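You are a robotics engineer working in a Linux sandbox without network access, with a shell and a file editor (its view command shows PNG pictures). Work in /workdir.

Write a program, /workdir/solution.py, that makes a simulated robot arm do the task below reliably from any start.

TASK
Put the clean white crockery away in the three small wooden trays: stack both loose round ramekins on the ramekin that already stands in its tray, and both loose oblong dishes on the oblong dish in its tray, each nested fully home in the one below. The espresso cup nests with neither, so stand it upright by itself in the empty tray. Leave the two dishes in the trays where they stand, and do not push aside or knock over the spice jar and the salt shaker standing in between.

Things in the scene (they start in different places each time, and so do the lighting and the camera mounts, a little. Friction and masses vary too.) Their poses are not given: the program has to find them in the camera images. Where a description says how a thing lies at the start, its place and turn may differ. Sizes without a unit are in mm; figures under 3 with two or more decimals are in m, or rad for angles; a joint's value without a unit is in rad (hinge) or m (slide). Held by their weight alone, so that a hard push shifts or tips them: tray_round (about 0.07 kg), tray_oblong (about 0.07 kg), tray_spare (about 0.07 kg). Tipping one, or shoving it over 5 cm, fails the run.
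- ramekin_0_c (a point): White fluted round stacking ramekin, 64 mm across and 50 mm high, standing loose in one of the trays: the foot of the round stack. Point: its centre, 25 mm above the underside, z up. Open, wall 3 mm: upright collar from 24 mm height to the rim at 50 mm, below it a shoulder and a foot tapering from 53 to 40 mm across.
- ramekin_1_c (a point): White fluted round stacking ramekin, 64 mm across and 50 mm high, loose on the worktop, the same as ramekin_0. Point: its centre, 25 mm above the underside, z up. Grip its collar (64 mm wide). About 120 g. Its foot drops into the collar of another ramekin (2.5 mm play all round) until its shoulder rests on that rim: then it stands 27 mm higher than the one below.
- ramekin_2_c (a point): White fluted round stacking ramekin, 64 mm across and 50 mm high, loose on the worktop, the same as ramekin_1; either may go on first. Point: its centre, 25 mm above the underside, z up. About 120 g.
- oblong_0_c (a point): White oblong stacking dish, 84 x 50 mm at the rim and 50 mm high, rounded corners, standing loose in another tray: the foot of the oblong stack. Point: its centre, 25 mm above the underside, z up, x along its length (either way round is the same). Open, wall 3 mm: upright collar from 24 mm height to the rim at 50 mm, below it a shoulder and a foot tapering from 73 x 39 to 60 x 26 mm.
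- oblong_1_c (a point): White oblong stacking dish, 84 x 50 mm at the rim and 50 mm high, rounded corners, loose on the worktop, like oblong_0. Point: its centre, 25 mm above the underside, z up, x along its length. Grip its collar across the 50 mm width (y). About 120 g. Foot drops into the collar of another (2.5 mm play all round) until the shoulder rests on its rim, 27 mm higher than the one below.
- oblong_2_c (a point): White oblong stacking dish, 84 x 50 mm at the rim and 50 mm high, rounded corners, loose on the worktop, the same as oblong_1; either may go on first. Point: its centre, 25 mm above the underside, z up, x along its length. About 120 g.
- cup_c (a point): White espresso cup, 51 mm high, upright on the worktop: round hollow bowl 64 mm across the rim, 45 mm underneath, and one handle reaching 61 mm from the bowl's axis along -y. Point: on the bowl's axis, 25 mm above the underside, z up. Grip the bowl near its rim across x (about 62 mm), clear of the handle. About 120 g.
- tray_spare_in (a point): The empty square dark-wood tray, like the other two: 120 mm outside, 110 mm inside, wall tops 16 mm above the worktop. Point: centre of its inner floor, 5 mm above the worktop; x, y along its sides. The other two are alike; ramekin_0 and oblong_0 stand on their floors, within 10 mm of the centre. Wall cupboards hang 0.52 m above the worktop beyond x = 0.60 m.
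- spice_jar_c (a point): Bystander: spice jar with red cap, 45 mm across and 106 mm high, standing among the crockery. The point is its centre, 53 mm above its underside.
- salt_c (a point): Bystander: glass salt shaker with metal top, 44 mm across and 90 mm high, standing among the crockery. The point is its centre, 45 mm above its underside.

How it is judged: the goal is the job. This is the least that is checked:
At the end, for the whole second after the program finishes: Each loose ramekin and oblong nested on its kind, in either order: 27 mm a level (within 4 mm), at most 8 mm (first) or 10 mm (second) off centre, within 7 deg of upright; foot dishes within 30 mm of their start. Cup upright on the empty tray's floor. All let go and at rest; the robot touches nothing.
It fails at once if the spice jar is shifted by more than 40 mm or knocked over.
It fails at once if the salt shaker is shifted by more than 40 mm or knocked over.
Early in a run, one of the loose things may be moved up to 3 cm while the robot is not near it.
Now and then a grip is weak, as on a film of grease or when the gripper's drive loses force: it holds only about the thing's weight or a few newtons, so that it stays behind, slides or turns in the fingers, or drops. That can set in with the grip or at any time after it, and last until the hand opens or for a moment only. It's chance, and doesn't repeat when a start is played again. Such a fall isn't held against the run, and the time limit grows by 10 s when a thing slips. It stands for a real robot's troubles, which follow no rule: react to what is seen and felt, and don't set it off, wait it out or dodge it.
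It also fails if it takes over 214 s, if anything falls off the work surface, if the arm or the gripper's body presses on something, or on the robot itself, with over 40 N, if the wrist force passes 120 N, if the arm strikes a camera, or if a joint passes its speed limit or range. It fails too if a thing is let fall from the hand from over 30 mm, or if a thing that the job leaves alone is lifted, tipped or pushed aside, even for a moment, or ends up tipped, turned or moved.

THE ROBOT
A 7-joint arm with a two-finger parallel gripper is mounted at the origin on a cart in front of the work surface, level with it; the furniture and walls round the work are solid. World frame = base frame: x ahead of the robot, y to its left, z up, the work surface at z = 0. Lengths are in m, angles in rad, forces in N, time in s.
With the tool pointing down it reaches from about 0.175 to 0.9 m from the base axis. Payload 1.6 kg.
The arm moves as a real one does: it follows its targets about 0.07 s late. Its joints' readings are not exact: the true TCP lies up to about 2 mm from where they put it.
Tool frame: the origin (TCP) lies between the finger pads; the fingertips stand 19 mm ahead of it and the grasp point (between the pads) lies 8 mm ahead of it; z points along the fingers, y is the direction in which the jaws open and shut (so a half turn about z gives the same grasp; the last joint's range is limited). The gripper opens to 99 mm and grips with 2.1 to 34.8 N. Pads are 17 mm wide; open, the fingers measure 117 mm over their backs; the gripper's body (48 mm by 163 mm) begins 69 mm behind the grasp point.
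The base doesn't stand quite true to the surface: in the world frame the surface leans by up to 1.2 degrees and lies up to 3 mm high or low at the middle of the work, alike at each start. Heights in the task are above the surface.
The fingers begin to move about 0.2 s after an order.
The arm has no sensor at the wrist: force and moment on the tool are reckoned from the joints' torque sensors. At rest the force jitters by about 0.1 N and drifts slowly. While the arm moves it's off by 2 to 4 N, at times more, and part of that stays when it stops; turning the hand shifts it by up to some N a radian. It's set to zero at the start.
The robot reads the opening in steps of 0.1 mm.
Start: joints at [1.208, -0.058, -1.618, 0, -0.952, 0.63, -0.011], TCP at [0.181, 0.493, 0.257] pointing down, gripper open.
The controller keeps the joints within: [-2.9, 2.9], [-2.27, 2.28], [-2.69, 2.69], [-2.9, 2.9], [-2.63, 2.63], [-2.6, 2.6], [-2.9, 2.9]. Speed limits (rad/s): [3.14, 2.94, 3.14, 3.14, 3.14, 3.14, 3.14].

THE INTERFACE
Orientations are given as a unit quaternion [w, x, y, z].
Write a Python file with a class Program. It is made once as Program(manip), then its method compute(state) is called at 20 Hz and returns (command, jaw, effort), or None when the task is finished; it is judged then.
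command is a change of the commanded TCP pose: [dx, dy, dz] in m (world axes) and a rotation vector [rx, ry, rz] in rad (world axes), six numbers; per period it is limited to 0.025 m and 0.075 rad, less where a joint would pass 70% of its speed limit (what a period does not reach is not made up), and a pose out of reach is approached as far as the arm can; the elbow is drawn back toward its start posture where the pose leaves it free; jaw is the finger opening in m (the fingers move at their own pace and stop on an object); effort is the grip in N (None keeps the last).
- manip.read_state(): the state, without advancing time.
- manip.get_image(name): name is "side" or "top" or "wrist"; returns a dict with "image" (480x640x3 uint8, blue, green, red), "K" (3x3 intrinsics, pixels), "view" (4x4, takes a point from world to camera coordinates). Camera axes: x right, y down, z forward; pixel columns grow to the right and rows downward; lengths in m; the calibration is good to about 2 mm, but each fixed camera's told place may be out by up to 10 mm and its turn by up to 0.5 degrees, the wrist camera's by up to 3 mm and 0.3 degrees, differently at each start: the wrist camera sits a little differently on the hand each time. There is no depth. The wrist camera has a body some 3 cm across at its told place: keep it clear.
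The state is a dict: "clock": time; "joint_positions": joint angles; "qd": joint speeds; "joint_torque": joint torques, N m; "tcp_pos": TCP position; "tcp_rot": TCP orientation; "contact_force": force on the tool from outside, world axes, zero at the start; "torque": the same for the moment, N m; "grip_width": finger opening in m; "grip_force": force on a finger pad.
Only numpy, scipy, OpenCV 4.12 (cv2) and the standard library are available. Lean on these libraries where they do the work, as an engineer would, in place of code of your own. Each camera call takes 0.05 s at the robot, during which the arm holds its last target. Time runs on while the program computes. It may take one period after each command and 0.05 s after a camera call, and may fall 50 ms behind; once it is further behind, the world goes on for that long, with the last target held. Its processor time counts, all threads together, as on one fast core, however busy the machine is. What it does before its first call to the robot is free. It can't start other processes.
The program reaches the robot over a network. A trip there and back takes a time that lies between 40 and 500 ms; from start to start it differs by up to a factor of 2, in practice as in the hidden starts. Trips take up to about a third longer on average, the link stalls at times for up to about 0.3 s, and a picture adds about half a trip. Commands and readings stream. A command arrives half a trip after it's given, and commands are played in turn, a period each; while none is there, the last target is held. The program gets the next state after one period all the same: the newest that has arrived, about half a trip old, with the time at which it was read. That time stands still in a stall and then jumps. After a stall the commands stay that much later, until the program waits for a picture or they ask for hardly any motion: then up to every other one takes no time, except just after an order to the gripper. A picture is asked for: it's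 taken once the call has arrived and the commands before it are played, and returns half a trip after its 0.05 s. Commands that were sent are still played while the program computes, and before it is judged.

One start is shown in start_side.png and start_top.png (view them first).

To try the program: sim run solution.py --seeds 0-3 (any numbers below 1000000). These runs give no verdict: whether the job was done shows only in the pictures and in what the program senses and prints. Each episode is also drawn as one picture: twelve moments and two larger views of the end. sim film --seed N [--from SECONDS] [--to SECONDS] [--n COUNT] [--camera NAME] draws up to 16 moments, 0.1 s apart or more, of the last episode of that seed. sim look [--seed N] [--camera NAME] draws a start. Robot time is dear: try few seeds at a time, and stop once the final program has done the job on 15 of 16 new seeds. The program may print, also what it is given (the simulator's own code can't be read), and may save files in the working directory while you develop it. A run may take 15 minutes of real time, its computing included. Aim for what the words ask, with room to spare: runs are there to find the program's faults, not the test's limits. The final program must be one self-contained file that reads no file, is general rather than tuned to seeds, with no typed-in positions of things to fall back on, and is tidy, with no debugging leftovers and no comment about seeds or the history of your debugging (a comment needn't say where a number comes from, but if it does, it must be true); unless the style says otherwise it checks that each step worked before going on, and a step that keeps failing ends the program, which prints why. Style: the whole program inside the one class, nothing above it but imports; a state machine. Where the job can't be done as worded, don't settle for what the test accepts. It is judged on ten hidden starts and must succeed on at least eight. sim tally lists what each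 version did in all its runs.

View /workdir/start_side.png

View /workdir/start_top.png

```bash
cd /workdir; ls -la; sim --help; sim run --help; sim look --help; sim film --help; nproc; python3 -V
```

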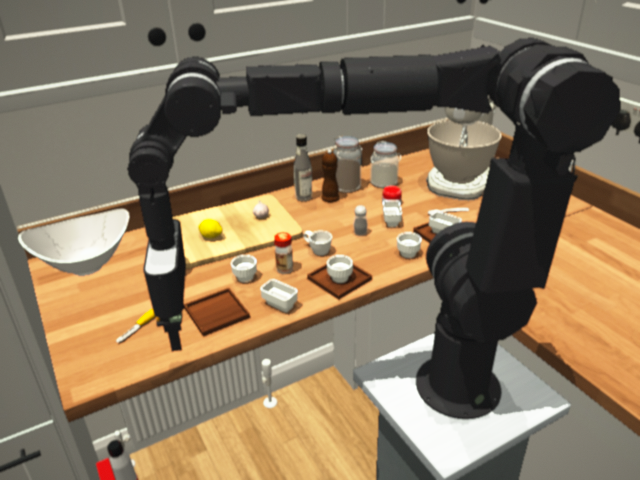

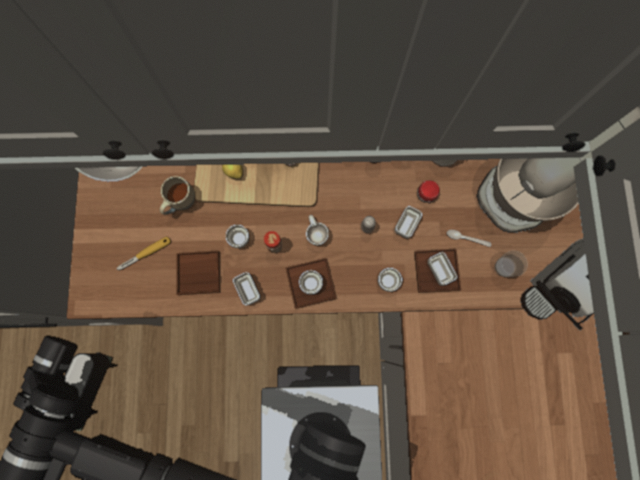

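```text
total 792
drwxr-xr-x  3 agent agent   4096 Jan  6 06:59 .
drwxr-xr-x 23 root  root    4096 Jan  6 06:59 ..
drwxr-xr-x  2 agent agent   4096 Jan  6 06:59 pics
-rw-r--r--  1 agent agent 413582 Jan  1  1970 start_side.png
-rw-r--r--  1 agent agent 381986 Jan  1  1970 start_top.png
usage: sim [-h] {run,look,film,tally} ...

positional arguments:
  {run,look,film,tally}

options:
  -h, --help            show this help message and exit
usage: sim run [-h] [--seeds SEEDS] [--film] program

positional arguments:
  program

options:
  -h, --help     show this help message and exit
  --seeds SEEDS
  --film
usage: sim look [-h] [--seed SEED] [--camera CAMERA]

options:
  -h, --help       show this help message and exit
  --seed SEED
  --camera CAMERA
usage: sim film [-h] [--seed SEED] [--from START] [--to STOP] [--n N]
                [--camera CAMERA]

options:
  -h, --help       show this help message and exit
  --seed SEED
  --from START
  --to STOP
  --n N
  --camera CAMERA
4
Python 3.13.15
```

```bash
cd /workdir; for s in 1 2 3 4 5 6; do sim look --seed $s --camera top; done; sim look --seed 1 --camera wrist; ls pics; sim tally; python3 -c "import cv2,scipy,numpy;print(cv2.__version__,scipy.__version__,numpy.__version__)"; pip list 2>/dev/null
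```

```text
picture: /workdir/pics/look_1.png
picture: /workdir/pics/look_2.png
picture: /workdir/pics/look_3.png
picture: /workdir/pics/look_4.png
picture: /workdir/pics/look_5.png
picture: /workdir/pics/look_6.png
picture: /workdir/pics/look_7.png
look_1.png
look_2.png
look_3.png
look_4.png
look_5.png
look_6.png
look_7.png
no runs yet
4.12.0 1.16.1 2.3.5
```

```bash
cd /workdir; python3 -c "
import cv2,numpy as np
ims=[cv2.imread(f'pics/look_{i}.png') for i in range(1,8)]
print([i.shape for i in ims])
c=[cv2.resize(i[140:340,60:600],None,fx=1.7,fy=1.7,interpolation=cv2.INTER_CUBIC) for i in ims[:6]]
cv2.imwrite('m.png',np.vstack([np.hstack(c[k:k+2]) for k in (0,2,4)]))"
```

View /workdir/m.png

View /workdir/pics/look_7.png

```text
[(480, 640, 3), (480, 640, 3), (480, 640, 3), (480, 640, 3), (480, 640, 3), (480, 640, 3), (480, 640, 3)]
```

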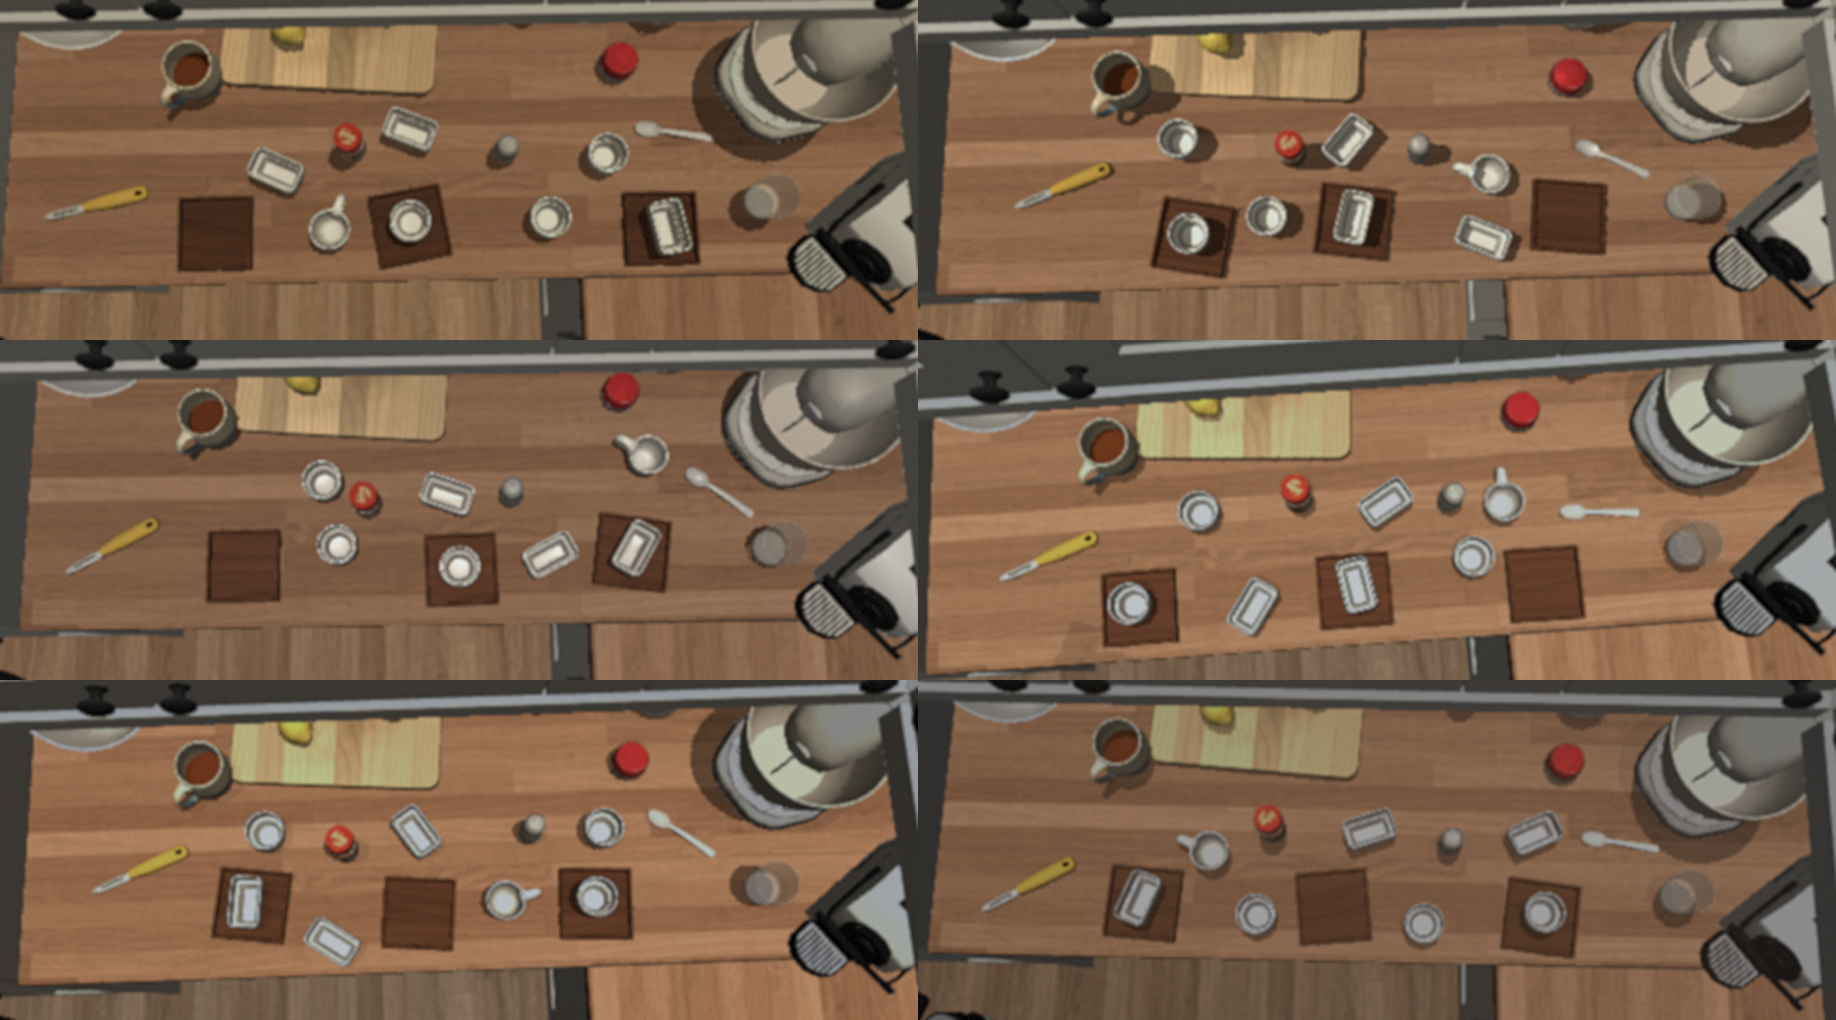

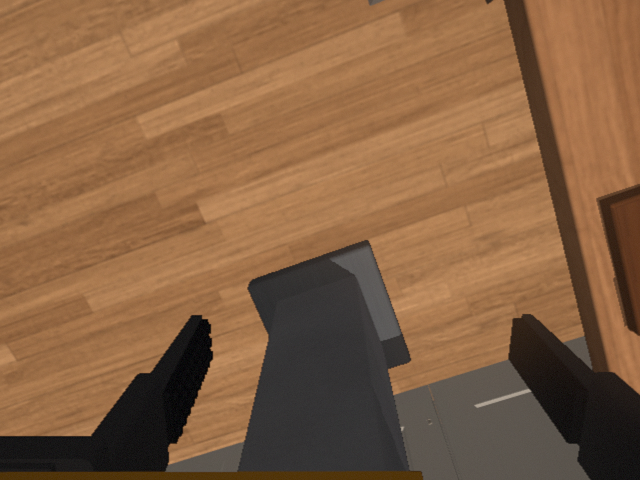

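```bash
cd /workdir; mkdir -p d; cat > p0.py <<'E'
import numpy as np, cv2, pickle
from scipy.spatial.transform import Rotation as R
np.set_printoptions(precision=4,suppress=True,linewidth=150)
class Program:
    def __init__(s,m):
        s.m=m; s.g=s.run()
    def compute(s,st):
        s.st=st
        return next(s.g,None)
    def run(s):
        print(s.st)
        out={}
        for n in ('top','side','wrist'):
            im=s.m.get_image(n); out[n]=im
            print(n,im.keys(),im['K'],np.linalg.inv(im['view']),s.m.read_state()['clock'])
        q=s.st['tcp_rot']; Rt=R.from_quat(np.roll(q,-1)).as_matrix(); T=np.eye(4);T[:3,:3]=Rt;T[:3,3]=s.st['tcp_pos']
        print(T); print(np.linalg.inv(T)@np.linalg.inv(out['wrist']['view']))
        pickle.dump(out,open('d/p0.pkl','wb'))
        for i in range(25):
            print(s.st['clock'],s.st['tcp_pos'],s.st['grip_width'],s.st['contact_force'])
            yield ([0,0,0.005 if 3<=i<8 else 0,0,0,0],0.099 if i<3 else 0.06,None)
E
sim run p0.py --seeds 0
```

```text
seed 0: ran (4.2 s)
  peaks (forces smoothed over 0.04 s; joint_speed as a share of its limit): {'wrist_N': 0.97, 'joint_speed': 0.06}
  printed:
    {'clock': 0.0, 'joint_positions': array([ 1.2077, -0.0576, -1.6185,  0.0001, -0.9519,  0.6298, -0.0113]), 'qd': array([-0.0037, -0.0015, -0.0032, -0.0004,  0.0015,  0.0055,  0.0003]), 'joint_torque': array([  0.1306, -20.8964,  21.0654,  -0.5146,   1.4587,   0.0163,   0.0094]), 'tcp_pos': array([0.1807, 0.4925, 0.257 ]), 'tcp_rot': array([-0.0004, -0.5725,  0.8199, -0.0003]), 'contact_force': array([0., 0., 0.]), 'torque': array([-0.0029, -0.0019, -0.0043]), 'grip_force': 0.0, 'grip_width': 0.099123}
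    top dict_keys(['image', 'K', 'view']) [[497.2502   0.     316.5187]
     [  0.     497.2502 233.5501]
     [  0.       0.       1.    ]] [[-0.0003 -0.9794  0.2017  0.295 ]
     [-1.      0.0012  0.0046  0.0135]
     [-0.0047 -0.2017 -0.9794  1.3934]
     [ 0.      0.      0.      1.    ]] 0.35
    side dict_keys(['image', 'K', 'view']) [[576.2558   0.     322.5193]
     [  0.     576.2558 232.9214]
     [  0.       0.       1.    ]] [[-0.4847 -0.4454  0.7528 -0.6124]
     [-0.8743  0.2718 -0.4022  0.6109]
     [-0.0255 -0.8531 -0.5212  0.8576]
     [ 0.      0.      0.      1.    ]] 0.8417
    wrist dict_keys(['image', 'K', 'view']) [[495.9417   0.     321.7704]
     [  0.     495.9417 239.361 ]
     [  0.       0.       1.    ]] [[ 0.9388 -0.3299 -0.0991  0.1936]
     [-0.3444 -0.8991 -0.27    0.5706]
     [-0.0001  0.2876 -0.9577  0.3875]
     [ 0.      0.      0.      1.    ]] 1.3417
    [[-0.3446 -0.9388 -0.0004  0.1807]
     [-0.9388  0.3446 -0.0009  0.4925]
     [ 0.001   0.0001 -1.      0.257 ]
     [ 0.      0.      0.      1.    ]]
    [[-0.0002  0.958   0.2866 -0.0776]
     [-1.     -0.0002 -0.      0.0148]
     [ 0.     -0.2866  0.958  -0.1305]
     [ 0.      0.      0.      1.    ]]
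    0.0 [0.1807 0.4925 0.257 ] 0.099123 [0. 0. 0.]
    1.4 [0.1807 0.4925 0.257 ] 0.099123 [ 0.1038 -0.0872 -0.0069]
    1.4417 [0.1807 0.4925 0.257 ] 0.099123 [ 0.0658 -0.0944 -0.0018]
    1.5 [0.1807 0.4925 0.257 ] 0.099123 [ 0.0753 -0.0911  0.0124]
    1.5417 [0.1807 0.4925 0.257 ] 0.099123 [ 0.1272 -0.1143  0.0117]
    1.5833 [0.1807 0.4925 0.257 ] 0.099123 [ 0.1414 -0.0667  0.0387]
    1.65 [0.1807 0.4925 0.257 ] 0.099123 [ 0.1551 -0.0202 -0.0092]
    1.7 [0.1807 0.4925 0.257 ] 0.099123 [ 0.1409 -0.0854 -0.022 ]
    1.75 [0.1807 0.4925 0.257 ] 0.099123 [ 0.226  -0.0388 -0.0653]
    1.7917 [0.1807 0.4925 0.257 ] 0.099123 [ 0.1614 -0.0107 -0.0281]
    1.85 [0.1807 0.4924 0.2572] 0.099123 [ 0.3521  0.1421 -0.8574]
    1.8917 [0.1805 0.4919 0.2587] 0.099012 [ 0.335   0.649  -1.7911]
    1.9333 [0.1804 0.4916 0.2621] 0.099012 [ 0.0789  0.411  -1.4741]
    2.0 [0.1807 0.4924 0.2701] 0.099012 [-0.7658  1.0178 -2.2239]
    2.05 [0.181  0.4931 0.2764] 0.093129 [ 0.1438  0.4766 -1.2128]
    2.1 [0.1811 0.4935 0.282 ] 0.082362 [-1.3487  0.1031 -0.8741]
    2.15 [0.1814 0.4943 0.285 ] 0.070041 [-0.6906  1.3103 -1.1094]
    2.1917 [0.1814 0.4943 0.2853] 0.064158 [-0.2701  0.9688 -1.4234]
    2.25 [0.1811 0.4936 0.2844] 0.061272 [-1.3824  0.8795 -1.2884]
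    2.2917 [0.181  0.4931 0.2836] 0.060495 [-1.8167  1.3491 -1.0403]
    2.3417 [0.1808 0.4928 0.2828] 0.060162 [-0.9617  0.9019 -1.5242]
    2.4 [0.1808 0.4927 0.2825] 0.060051 [-1.2049  0.8187 -1.7771]
    2.45 [0.1808 0.4927 0.2823] 0.060051 [-1.1964  0.8182 -1.5581]
    2.4917 [0.1808 0.4927 0.2823] 0.060051 [-1.1035  0.6318 -1.7237]
    2.5417 [0.1808 0.4927 0.2823] 0.060051 [-1.0966  0.6478 -1.6548]
seed 0 drawn, picture: /workdir/pics/film_1_0.png
1 run
```

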